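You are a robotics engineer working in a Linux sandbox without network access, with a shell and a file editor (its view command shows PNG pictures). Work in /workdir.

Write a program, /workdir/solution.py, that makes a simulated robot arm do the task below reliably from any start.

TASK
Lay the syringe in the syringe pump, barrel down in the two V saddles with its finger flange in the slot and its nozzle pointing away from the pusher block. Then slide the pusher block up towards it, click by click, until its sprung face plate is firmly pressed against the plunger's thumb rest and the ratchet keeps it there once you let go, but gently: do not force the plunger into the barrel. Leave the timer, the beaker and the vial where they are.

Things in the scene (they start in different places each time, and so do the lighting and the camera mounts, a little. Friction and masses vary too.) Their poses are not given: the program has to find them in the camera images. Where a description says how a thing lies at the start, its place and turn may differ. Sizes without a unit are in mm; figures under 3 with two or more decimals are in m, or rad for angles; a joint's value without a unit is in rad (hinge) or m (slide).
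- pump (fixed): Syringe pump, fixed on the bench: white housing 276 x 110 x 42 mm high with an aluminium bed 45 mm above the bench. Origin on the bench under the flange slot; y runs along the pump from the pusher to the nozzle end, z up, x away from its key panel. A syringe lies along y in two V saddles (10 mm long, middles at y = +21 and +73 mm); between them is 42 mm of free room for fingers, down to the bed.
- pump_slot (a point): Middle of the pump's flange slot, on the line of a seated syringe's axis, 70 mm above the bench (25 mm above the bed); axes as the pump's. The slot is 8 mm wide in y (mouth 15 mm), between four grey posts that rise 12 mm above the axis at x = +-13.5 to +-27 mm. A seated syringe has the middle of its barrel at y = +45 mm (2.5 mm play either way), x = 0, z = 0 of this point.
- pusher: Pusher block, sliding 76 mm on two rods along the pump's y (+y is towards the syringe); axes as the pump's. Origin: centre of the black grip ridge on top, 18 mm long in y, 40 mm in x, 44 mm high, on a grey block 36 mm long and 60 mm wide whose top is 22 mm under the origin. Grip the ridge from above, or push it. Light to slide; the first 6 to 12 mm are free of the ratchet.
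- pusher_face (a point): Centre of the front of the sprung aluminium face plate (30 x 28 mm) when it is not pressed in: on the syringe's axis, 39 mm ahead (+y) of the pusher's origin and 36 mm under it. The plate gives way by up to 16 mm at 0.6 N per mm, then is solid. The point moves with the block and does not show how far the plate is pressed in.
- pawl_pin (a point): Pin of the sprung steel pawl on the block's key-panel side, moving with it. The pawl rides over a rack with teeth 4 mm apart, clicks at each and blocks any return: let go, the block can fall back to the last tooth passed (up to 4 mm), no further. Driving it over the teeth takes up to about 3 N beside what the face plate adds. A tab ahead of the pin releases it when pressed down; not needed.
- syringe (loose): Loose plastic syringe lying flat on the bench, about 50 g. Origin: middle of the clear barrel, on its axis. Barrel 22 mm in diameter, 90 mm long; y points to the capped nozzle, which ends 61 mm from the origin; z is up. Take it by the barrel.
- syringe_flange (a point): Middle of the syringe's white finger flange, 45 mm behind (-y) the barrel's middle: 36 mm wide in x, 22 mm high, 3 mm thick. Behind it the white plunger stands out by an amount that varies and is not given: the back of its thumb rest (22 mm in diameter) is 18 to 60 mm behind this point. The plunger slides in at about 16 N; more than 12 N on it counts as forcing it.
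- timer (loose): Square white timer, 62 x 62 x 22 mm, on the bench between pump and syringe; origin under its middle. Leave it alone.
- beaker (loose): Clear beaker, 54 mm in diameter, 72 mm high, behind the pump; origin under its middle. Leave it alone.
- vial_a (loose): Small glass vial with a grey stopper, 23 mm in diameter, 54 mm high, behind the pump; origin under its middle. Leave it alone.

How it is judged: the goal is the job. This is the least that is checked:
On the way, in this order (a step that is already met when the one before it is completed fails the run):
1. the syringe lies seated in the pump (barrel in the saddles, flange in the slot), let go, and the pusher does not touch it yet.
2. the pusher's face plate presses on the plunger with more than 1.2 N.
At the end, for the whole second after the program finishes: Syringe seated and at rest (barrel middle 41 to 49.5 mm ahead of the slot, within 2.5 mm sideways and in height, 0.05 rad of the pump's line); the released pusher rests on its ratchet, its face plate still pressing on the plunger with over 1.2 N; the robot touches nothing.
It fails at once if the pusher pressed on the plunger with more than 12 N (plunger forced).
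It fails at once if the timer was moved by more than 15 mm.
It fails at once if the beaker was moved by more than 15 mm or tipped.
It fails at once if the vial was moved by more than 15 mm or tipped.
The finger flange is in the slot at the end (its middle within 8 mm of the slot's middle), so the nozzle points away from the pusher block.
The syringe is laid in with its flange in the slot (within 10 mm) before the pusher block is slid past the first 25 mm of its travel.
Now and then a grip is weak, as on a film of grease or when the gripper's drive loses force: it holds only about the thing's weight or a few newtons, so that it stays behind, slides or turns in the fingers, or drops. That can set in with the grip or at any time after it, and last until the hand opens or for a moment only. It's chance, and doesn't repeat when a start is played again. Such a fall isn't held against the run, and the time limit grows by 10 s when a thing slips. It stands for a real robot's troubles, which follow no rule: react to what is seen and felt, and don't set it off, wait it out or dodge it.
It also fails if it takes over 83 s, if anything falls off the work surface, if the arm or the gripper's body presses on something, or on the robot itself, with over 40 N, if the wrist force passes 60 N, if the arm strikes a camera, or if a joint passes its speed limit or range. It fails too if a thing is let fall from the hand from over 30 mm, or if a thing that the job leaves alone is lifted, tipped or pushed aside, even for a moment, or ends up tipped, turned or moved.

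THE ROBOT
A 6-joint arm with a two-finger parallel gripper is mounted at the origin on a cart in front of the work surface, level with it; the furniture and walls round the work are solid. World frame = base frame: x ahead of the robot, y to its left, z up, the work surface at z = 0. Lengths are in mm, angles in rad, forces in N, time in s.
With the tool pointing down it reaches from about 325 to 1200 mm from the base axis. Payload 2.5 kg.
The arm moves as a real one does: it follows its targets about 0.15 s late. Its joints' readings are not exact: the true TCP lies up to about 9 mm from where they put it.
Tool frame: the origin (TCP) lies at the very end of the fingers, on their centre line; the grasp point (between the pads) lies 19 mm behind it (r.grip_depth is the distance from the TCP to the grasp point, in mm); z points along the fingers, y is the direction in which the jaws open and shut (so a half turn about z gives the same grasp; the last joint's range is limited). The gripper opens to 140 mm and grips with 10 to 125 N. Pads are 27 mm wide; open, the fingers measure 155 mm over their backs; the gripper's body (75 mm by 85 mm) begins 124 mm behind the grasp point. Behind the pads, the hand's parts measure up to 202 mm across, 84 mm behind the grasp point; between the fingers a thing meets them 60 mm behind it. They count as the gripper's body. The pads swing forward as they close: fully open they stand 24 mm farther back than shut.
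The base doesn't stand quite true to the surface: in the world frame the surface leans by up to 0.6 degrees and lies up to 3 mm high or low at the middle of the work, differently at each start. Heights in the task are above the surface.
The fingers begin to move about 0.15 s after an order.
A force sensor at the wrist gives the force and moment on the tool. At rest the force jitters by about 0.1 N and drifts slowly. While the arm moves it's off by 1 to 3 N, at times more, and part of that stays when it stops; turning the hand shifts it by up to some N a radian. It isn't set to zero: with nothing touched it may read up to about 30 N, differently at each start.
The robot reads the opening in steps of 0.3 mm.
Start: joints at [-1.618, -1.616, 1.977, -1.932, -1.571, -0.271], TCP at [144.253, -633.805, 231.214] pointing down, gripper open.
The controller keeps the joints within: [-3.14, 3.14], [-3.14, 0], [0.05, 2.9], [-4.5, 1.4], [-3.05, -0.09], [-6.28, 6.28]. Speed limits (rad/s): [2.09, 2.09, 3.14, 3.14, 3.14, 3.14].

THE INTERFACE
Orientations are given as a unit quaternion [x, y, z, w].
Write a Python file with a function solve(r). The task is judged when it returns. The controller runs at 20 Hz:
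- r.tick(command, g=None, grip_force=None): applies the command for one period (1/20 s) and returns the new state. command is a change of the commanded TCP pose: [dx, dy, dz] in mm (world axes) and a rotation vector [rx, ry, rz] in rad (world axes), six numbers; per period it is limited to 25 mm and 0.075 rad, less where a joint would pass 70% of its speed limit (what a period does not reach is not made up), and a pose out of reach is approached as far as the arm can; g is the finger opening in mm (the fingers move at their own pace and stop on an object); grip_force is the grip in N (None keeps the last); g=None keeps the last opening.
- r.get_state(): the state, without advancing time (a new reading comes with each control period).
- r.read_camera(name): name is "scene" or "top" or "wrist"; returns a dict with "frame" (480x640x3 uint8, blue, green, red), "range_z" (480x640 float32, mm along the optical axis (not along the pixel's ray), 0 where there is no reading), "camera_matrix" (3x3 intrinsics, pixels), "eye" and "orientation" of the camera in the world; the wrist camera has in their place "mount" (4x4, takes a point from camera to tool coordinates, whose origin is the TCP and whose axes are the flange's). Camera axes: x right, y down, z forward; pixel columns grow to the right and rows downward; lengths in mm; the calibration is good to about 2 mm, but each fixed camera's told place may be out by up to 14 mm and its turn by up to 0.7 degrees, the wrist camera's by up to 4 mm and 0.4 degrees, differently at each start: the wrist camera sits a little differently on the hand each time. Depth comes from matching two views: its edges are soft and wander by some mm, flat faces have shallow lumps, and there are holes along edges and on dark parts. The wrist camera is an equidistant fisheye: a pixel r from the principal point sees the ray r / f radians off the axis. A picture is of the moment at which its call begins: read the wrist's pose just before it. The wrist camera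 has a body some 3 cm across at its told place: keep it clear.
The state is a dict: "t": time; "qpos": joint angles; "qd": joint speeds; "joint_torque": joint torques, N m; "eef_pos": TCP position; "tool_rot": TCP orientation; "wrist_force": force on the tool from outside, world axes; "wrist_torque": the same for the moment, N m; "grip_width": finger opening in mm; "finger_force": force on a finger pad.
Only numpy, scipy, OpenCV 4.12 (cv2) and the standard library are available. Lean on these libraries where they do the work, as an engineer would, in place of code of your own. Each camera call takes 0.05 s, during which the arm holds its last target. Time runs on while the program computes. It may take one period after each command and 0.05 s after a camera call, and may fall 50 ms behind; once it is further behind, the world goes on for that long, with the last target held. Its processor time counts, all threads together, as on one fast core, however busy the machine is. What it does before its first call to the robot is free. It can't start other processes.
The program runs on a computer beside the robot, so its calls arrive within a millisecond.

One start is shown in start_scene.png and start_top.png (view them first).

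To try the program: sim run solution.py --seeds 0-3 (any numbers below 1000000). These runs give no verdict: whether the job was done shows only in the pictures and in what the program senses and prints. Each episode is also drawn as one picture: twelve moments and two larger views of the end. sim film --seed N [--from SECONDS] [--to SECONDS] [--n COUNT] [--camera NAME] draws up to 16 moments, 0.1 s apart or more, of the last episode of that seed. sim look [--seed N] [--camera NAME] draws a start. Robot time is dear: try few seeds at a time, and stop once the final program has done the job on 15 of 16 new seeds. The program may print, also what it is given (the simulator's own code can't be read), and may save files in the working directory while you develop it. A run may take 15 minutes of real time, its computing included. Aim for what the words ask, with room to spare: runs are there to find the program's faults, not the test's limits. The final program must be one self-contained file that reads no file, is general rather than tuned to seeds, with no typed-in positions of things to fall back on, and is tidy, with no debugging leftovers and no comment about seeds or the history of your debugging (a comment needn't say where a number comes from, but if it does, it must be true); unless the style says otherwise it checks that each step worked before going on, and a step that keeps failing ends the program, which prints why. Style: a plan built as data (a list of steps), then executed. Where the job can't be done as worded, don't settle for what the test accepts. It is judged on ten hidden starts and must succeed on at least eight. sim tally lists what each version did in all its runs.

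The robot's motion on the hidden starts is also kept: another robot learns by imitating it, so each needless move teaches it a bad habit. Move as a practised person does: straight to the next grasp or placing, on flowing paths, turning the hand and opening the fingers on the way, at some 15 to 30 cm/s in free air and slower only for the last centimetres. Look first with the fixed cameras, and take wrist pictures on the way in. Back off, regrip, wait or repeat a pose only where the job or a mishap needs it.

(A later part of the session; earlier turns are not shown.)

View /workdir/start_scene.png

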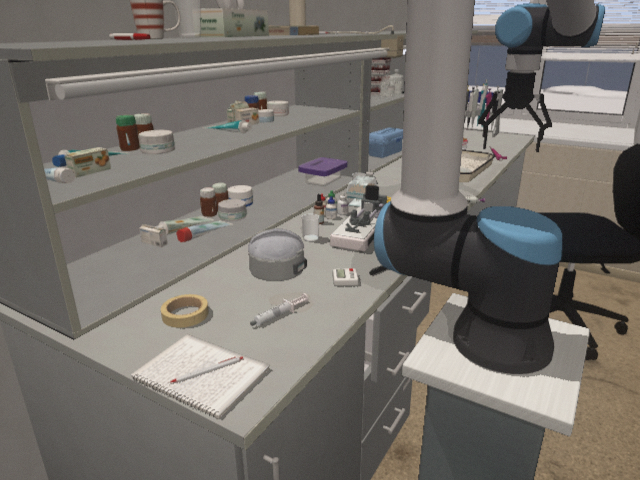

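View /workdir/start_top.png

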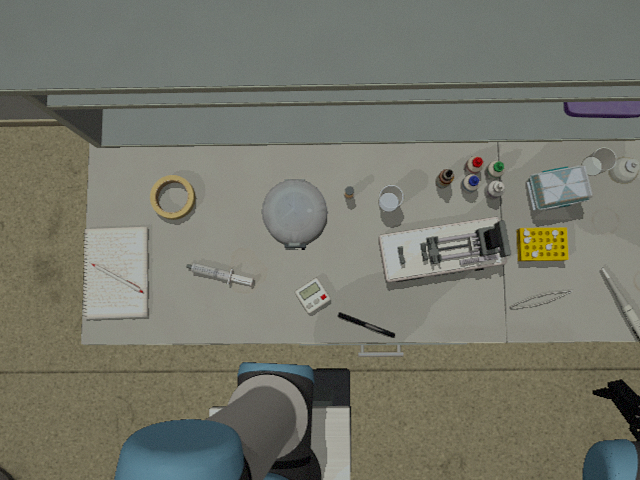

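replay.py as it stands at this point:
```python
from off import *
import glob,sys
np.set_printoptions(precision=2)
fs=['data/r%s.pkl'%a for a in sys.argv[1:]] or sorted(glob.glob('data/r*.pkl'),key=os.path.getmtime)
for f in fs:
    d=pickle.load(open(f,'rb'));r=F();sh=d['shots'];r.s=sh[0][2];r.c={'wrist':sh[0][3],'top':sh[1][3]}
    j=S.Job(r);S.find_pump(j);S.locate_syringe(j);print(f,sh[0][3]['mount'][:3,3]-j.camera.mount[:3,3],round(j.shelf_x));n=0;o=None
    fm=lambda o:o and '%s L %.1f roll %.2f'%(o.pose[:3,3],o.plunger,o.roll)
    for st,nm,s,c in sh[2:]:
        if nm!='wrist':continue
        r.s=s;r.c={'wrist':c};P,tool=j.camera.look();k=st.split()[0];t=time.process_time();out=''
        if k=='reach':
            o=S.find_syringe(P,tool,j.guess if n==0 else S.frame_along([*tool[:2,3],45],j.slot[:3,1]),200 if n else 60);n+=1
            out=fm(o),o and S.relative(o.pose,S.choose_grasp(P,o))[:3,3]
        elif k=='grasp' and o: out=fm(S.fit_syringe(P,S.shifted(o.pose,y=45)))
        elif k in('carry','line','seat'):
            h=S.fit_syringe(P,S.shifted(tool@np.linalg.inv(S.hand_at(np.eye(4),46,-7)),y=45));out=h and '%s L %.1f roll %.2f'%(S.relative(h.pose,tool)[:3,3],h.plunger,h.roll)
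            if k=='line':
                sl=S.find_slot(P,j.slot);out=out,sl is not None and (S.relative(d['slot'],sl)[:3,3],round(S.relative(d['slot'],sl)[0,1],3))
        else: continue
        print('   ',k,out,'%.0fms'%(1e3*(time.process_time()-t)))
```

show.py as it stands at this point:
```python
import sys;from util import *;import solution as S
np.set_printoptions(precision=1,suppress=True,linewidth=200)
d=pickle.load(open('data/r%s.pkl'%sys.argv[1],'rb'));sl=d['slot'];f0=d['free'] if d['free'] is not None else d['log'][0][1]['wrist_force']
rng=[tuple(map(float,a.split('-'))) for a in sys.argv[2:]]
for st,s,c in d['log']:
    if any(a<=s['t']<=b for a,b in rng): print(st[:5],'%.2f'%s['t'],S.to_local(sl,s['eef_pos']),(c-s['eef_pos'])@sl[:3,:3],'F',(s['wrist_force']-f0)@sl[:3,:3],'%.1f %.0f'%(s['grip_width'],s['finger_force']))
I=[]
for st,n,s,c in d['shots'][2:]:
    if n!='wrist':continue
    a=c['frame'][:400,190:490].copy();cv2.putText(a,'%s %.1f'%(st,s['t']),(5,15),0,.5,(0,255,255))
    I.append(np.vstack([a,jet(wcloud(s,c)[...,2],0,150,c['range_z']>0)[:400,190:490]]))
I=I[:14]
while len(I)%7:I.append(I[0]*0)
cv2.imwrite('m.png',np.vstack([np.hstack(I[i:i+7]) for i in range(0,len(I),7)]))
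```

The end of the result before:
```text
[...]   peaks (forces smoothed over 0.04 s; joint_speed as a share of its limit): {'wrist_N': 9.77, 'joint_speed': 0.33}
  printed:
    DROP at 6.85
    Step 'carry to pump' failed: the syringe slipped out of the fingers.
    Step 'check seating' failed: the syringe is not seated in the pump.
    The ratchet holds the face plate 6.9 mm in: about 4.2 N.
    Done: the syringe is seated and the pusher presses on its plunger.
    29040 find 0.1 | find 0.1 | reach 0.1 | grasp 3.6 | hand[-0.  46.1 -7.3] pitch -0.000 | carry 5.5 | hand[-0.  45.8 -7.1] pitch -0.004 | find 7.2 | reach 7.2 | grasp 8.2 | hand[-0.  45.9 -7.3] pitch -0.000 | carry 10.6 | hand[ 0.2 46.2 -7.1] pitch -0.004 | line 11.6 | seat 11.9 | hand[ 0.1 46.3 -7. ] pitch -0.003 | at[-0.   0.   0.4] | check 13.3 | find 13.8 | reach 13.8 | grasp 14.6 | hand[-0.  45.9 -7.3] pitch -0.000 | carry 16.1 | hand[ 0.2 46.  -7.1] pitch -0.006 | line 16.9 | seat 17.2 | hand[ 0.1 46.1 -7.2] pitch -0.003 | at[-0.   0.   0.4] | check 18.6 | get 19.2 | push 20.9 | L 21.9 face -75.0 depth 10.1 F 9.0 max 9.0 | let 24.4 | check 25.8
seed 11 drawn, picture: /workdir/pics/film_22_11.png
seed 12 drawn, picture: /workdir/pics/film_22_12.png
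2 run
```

```bash
cd /workdir; python3 replay.py 92337 5227 24748 29040 31309; python3 show.py 92337 9.9-10.5; cp m.png a.png; python3 show.py 24748 15-16; cp m.png m2.png;python3 show.py 31309 10.2-11.1;cp m.png b.png; python3 show.py 29040 12.9-13.4; python3 -c "
import cv2,numpy as np;cv2.imwrite('m3.png',np.vstack([cv2.imread('a.png')[:800],cv2.imread('b.png')[:800]]))"
```

View /workdir/m3.png

View /workdir/m2.png

View /workdir/m.png

```text
data/r92337.pkl [-0.24 -1.76 -2.15] 688
    reach ('[445.94 151.83  14.89] L 54.2 roll 0.00', array([-0. , 46. , -7.5])) 39ms
    grasp [446.11 153.1   14.26] L 55.1 roll 0.00 17ms
    carry [-0.24 46.45 -6.72] L 54.3 roll 0.00 20ms
    line ('[ 0.02 46.59 -6.7 ] L 54.3 roll 0.00', (array([0., 0., 0.]), np.float64(-0.0))) 38ms
    reach ('[ 608.84 -235.11   14.66] L 54.2 roll 0.05', array([-0. , 46. , -7.5])) 92ms
    grasp [ 609.54 -233.05   14.74] L 55.2 roll 0.00 22ms
data/r5227.pkl [ 0.88  1.15 -2.05] 702
    reach ('[534.56 192.52  13.69] L 58.1 roll 0.00', array([ 0. , 46. , -7.5])) 40ms
    grasp [534.53 193.48  13.58] L 58.3 roll 0.00 19ms
    carry [-0.09 45.56 -6.62] L 57.6 roll -0.05 20ms
    line ('[-0.05 45.76 -6.65] L 57.5 roll 0.00', (array([0., 0., 0.]), np.float64(0.0))) 38ms
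    seat None 7ms
    reach ('[ 484.54 -228.92   74.99] L 59.0 roll 1.47', array([ 0. , 40. , -7.5])) 83ms
    grasp [ 484.87 -229.29   74.76] L 58.2 roll 1.41 16ms
    carry [ 0.11 39.96 -5.63] L 58.3 roll 1.47 20ms
    reach ('[531.77 200.11  21.36] L 58.6 roll -1.47', array([-0. , 46. , -7.5])) 61ms
    grasp [531.86 200.93  20.67] L 58.0 roll 1.47 20ms
    carry [ 0.09 45.42 -6.59] L 57.8 roll -1.57 21ms
    reach ('[533.91 194.21  21.39] L 58.2 roll -1.41', array([-0. , 46. , -7.5])) 60ms
    grasp [534.27 195.1   20.8 ] L 58.0 roll 1.52 19ms
    carry [-0.14 44.33 -4.62] L 58.0 roll 1.52 20ms
    reach ('[533.1  196.31  21.28] L 57.9 roll 1.52', array([-0. , 46. , -7.5])) 62ms
    grasp [533.22 197.09  20.59] L 57.9 roll 1.47 18ms
    carry [ 0.06 45.39 -6.8 ] L 57.9 roll -1.57 20ms
data/r24748.pkl [-1.29 -3.24  0.98] 690
    reach ('[412.89 124.8   17.63] L 41.8 roll 0.00', array([ 0. , 42. , -7.5])) 37ms
    grasp [413.37 125.31  17.08] L 41.2 roll 0.00 19ms
    carry [-0.06 42.26 -6.98] L 41.1 roll 0.00 20ms
    line ('[-0.08 42.49 -6.88] L 40.9 roll 0.00', (array([-0.,  0.,  0.]), np.float64(-0.0))) 39ms
    seat None 8ms
    reach ('[ 508.8  -253.38   79.96] L 41.3 roll 1.52', array([ 0. , 44. , -7.5])) 79ms
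    grasp [ 509.67 -252.75   79.51] L 41.4 roll 1.52 19ms
    carry [-0.15 42.78 -6.35] L 41.1 roll 1.52 18ms
    reach ('[415.09 125.34  24.7 ] L 41.7 roll 1.41', array([ 0. , 46. , -7.5])) 55ms
    grasp [414.48 126.05  24.38] L 41.5 roll -1.57 17ms
    carry [-0.03 46.   -6.82] L 41.3 roll 1.52 19ms
    reach ('[415.13 124.68  24.81] L 42.1 roll 1.41', array([-0. , 46. , -7.5])) 53ms
    grasp [414.82 124.89  24.49] L 41.0 roll 1.52 16ms
    carry [ 0.05 46.13 -6.89] L 41.2 roll 1.52 19ms
    reach ('[415.49 122.63  24.77] L 41.6 roll 1.47', array([-0. , 46. , -7.5])) 53ms
    grasp [415.08 122.77  24.3 ] L 40.9 roll -1.57 18ms
    carry [ 0.09 45.36 -6.95] L 41.3 roll -1.57 19ms
data/r29040.pkl [ 1.86 -1.2  -3.62] 679
    reach ('[514.04  90.6   13.93] L 22.4 roll 0.05', array([ 0. , 46. , -7.5])) 44ms
    grasp [513.6   90.61  13.62] L 22.2 roll 0.00 20ms
    carry [-0.06 45.77 -7.14] L 22.3 roll 0.00 20ms
    reach ('[ 457.06 -172.8    14.79] L 23.0 roll 0.00', array([ 0. , 46. , -7.5])) 55ms
    grasp [ 458.18 -171.92   14.82] L 57.7 roll 0.00 20ms
    carry [ 0.27 46.17 -7.09] L 21.9 roll 0.00 20ms
    line ('[ 0.04 46.24 -7.07] L 21.8 roll 0.00', (array([0.32, 0.79, 0.46]), np.float64(-0.001))) 40ms
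    seat [ 0.18 46.24 -7.01] L 21.9 roll 0.00 18ms
    reach ('[ 424.07 -339.22   75.41] L 21.8 roll -0.10', array([-0. , 46. , -7.5])) 63ms
    grasp [ 424.29 -339.14   74.76] L 21.9 roll -0.10 17ms
    carry [ 0.17 46.04 -7.2 ] L 22.4 roll -0.10 20ms
    line ('[ 0.13 46.08 -7.14] L 22.4 roll -0.10', (array([0.01, 0.  , 0.  ]), np.float64(-0.0))) 41ms
    seat [ 0.07 46.05 -7.17] L 22.0 roll -0.10 18ms
data/r31309.pkl [-2.24  0.92 -0.04] 670
    reach ('[502.19 119.82  10.64] L 19.9 roll 0.00', array([ 0. , 46. , -7.5])) 42ms
    grasp [501.79 120.08  10.15] L 19.3 roll 0.05 19ms
    carry [ 0.1  46.02 -6.99] L 19.9 roll 0.00 22ms
    reach ('[ 443.3  -168.96   11.54] L 19.3 roll 0.00', array([ 0. , 46. , -7.5])) 55ms
    grasp [ 444.56 -167.55   11.25] L 19.1 roll 0.00 20ms
    reach ('[ 442.89 -167.12   11.83] L 19.5 roll 0.00', array([ 0. , 46. , -7.5])) 74ms
    grasp [ 443.58 -167.05   11.08] L 19.1 roll 0.00 20ms
    carry [ 0.02 46.07 -6.79] L 19.7 roll 0.00 23ms
    line ('[-0.05 45.98 -6.76] L 20.3 roll 0.00', (array([0., 0., 0.]), np.float64(0.0))) 42ms
    seat [ 0.19 45.91 -6.72] L 20.1 roll 0.00 19ms
grasp 9.90 [ 84.6 115.6  46.5] [  0.    0.4 -22. ] F [ 0.9 -0.   0.5] 56.1 0
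grasp 9.95 [ 84.7 115.8  38.5] [ -0.1   0.3 -22.1] F [0.8 0.6 0.9] 56.1 0
grasp 10.00 [ 84.7 115.8  30.6] [ -0.1   0.4 -22.1] F [ 0.4  0.1 -0.2] 56.1 0
grasp 10.05 [ 84.7 115.9  22.6] [ -0.1   0.3 -22.1] F [0.6 0.7 0.1] 56.1 0
grasp 10.10 [ 84.7 116.   14.6] [ -0.1   0.3 -22.1] F [0.3 0.7 0.1] 56.1 0
grasp 10.15 [ 84.7 116.1   6.6] [ -0.1   0.3 -22.1] F [0.6 0.5 0.1] 56.1 0
grasp 10.25 [ 84.5 116.4  -7.9] [  0.1   0.1 -15.6] F [ 1.   0.7 -0.1] 56.1 0
grasp 10.30 [ 84.6 116.4 -13.4] [  0.1   0.2 -18.2] F [0.6 0.7 0.8] 56.1 0
grasp 10.35 [ 84.8 116.3 -19.4] [  0.    0.5 -20.2] F [0.8 0.4 0.7] 56.1 0
grasp 10.40 [ 84.8 116.4 -26.4] [  0.2   0.7 -20.8] F [0.3 1.2 0.7] 56.1 0
carry 15.00 [-157.6  413.1  -48.3] [ 0.1  0.  -2.1] F [ 0.1 -0.2 -0.8] 19.2 40
carry 15.05 [-157.6  413.1  -49. ] [ 0.1  0.  -2.1] F [-0.  -0.  -0.7] 19.2 40
carry 15.10 [-157.6  413.1  -49.7] [ 0.   0.  -2.1] F [ 0.5  0.  -0.7] 19.2 40
carry 15.15 [-157.6  413.1  -50.5] [ 0.1  0.  -2.1] F [ 0.3 -0.2 -0.5] 19.2 40
carry 15.20 [-157.6  413.1  -51.3] [ 0.1  0.  -2.1] F [-0.  -0.1 -0.3] 19.2 40
carry 15.25 [-157.6  413.1  -52. ] [ 0.1  0.  -2.1] F [-0.4  0.  -0.5] 19.2 40
carry 15.30 [-157.5  413.1  -52.8] [ 0.   0.  -2.1] F [-0.3 -0.1 -0.7] 19.2 40
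carry 15.35 [-157.5  413.2  -53.5] [ 0.   0.  -2.1] F [-0.2 -0.3 -0.5] 19.2 40
carry 15.40 [-157.5  413.2  -54.3] [ 0.   0.  -2.1] F [-0.  -0.2 -0.8] 19.2 40
carry 15.45 [-157.6  413.2  -55. ] [ 0.1  0.  -2.1] F [-0.1 -0.2 -0.4] 19.2 40
carry 15.50 [-157.5  413.2  -55.7] [-0.  -0.  -2.1] F [-0.5  0.9  3.4] 19.2 40
carry 15.55 [-157.3  413.3  -56.3] [-0.2 -0.1 -2.1] F [-1.   1.2  7.4] 19.2 41
carry 15.60 [-157.   413.3  -56.8] [-0.5 -0.1 -2.1] F [-1.5  1.9 11.1] 19.2 41
carry 15.65 [-156.7  413.4  -57.3] [-0.3 -0.1  0.4] F [-1.5  2.7 13.9] 19.2 41
carry 15.70 [-156.6  413.4  -57.3] [-0.4 -0.1  0.4] F [-2.5  1.4 13.3] 19.2 41
carry 15.75 [-156.5  413.3  -57. ] [-0.5 -0.   0.1] F [-2.  -0.4 10.7] 19.2 41
carry 15.80 [-156.7  413.3  -56.9] [-0.3  0.   0. ] F [ 0.1 -0.2 -0.3] 29.2 0
carry 15.85 [-157.   413.3  -56.9] [-0.   0.   0.1] F [ 0.2 -0.4 -0.4] 41.7 0
carry 15.90 [-157.   413.3  -56.9] [-0. -0.  0.] F [-0.1 -0.6 -0.1] 53.8 0
carry 15.95 [-157.   413.3  -56.8] [-0. -0.  0.] F [ 0.1 -0.5 -0.4] 55.8 0
reach 16.00 [-157.   413.3  -56.8] [ 0.  -0.   0.2] F [ 0.1 -0.6 -0.2] 56.1 0
grasp 10.20 [  9.  197.9 -63.3] [ 0.5  0.1 -3.2] F [ 0.4 -0.2 -0.6] 56.1 0
grasp 10.25 [  9.2 198.  -64.8] [ 0.3  0.  -1.7] F [ 0.1  0.1 -0.1] 56.1 0
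grasp 10.30 [  9.3 198.  -65.7] [ 0.3 -0.  -0.8] F [ 0.4 -0.  -0. ] 56.1 0
grasp 10.35 [  9.3 198.  -66.1] [ 0.2 -0.  -0.4] F [ 0.4  0.4 -0.1] 56.1 0
grasp 10.40 [  9.4 198.  -66.3] [ 0.1 -0.  -0.1] F [ 0.2  0.4 -0.2] 56.1 0
grasp 10.45 [  9.4 198.  -66.4] [ 0.1 -0.  -0.1] F [ 0.1  0.4 -0.4] 46.1 0
grasp 10.50 [  9.5 198.  -66.4] [ 0. -0. -0.] F [ 0.2  0.4 -0.2] 33.5 0
grasp 10.55 [  9.5 198.  -66.5] [ 0. -0.  0.] F [-2.4  1.5  6.5] 21.2 7
grasp 10.60 [  9.8 197.9 -66.2] [-0.3  0.1 -0.2] F [-0.9  0.5  4.8] 19.5 39
grasp 10.65 [  9.8 197.9 -66.2] [-0.3  0.1 -0.2] F [-0.8  0.5  5.4] 19.5 39
grasp 10.70 [  9.8 197.9 -66.3] [-0.2  0.1 -0.2] F [-0.8  0.5  5.4] 19.5 39
carry 10.75 [  9.7 197.9 -66.3] [-0.2  0.1  0. ] F [0.6 0.3 2.2] 19.5 39
carry 10.80 [  9.7 197.9 -66.3] [-0.2  0.1  1.3] F [ 0.1 -0.  -0.4] 20.0 31
carry 10.85 [  9.5 198.  -66.1] [ 0.1 -0.1  4.2] F [-0.1 -0.2 -1.1] 21.5 6
carry 10.90 [  9.3 198.1 -65.1] [ 0.2 -0.2  8.7] F [-0.1  0.2 -1.6] 21.8 4
carry 10.95 [  9.3 198.  -62.7] [ 0.3 -0.2 14.3] F [ 0.4 -0.3 -1.5] 21.8 3
carry 11.00 [  9.2 198.1 -58.5] [ 0.5 -0.4 20.5] F [ 0.   0.4 -1.6] 21.8 3
carry 11.05 [  9.2 198.  -52.2] [ 0.5 -0.6 26.4] F [-0.1 -0.2 -0.8] 19.5 0
carry 11.10 [  9.3 197.8 -43.8] [ 0.2 -1.8 31.3] F [-0.4  0.4 -1.8] 3.3 0
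seat  12.90 [ 0.3 47.1 -4.4] [ 0.1 -0.1 -1.6] F [-0.2  0.5 -0.2] 19.5 39
seat  12.95 [ 0.3 47.1 -5. ] [ 0.1 -0.1 -1.1] F [-0.1  0.2 -0.6] 19.5 39
seat  13.00 [ 0.3 47.1 -5.5] [ 0.1 -0.  -0.6] F [-0.   0.4 -0.5] 19.5 39
seat  13.05 [ 0.3 47.1 -5.8] [ 0.1 -0.1 -0.3] F [ 0.   0.5 -0.3] 19.5 39
seat  13.10 [ 0.3 47.1 -6. ] [ 0.1 -0.1 -0.1] F [-0.3  0.6 -0.4] 19.5 39
seat  13.15 [ 0.3 47.1 -6.1] [ 0.1 -0.  -0. ] F [-0.2  0.5 -0.4] 19.5 39
seat  13.20 [ 0.3 47.1 -6.1] [ 0.1 -0.1  0. ] F [-0.3  0.4 -0.2] 19.5 39
seat  13.25 [ 0.3 47.1 -6.1] [ 0. -0.  0.] F [-0.1  0.4  0.3] 29.2 0
seat  13.30 [ 0.3 47.1 -6.1] [ 0. -0. -0.] F [-0.3  0.7  0.2] 40.7 0
check 13.35 [ 0.4 47.1 -6.1] [-0.   0.   0.1] F [-0.4  0.6  0.3] 42.0 0
check 13.40 [ 0.4 47.1 -6.1] [ 0. -0.  1.] F [-0.2  0.5  0.1] 42.0 0
```

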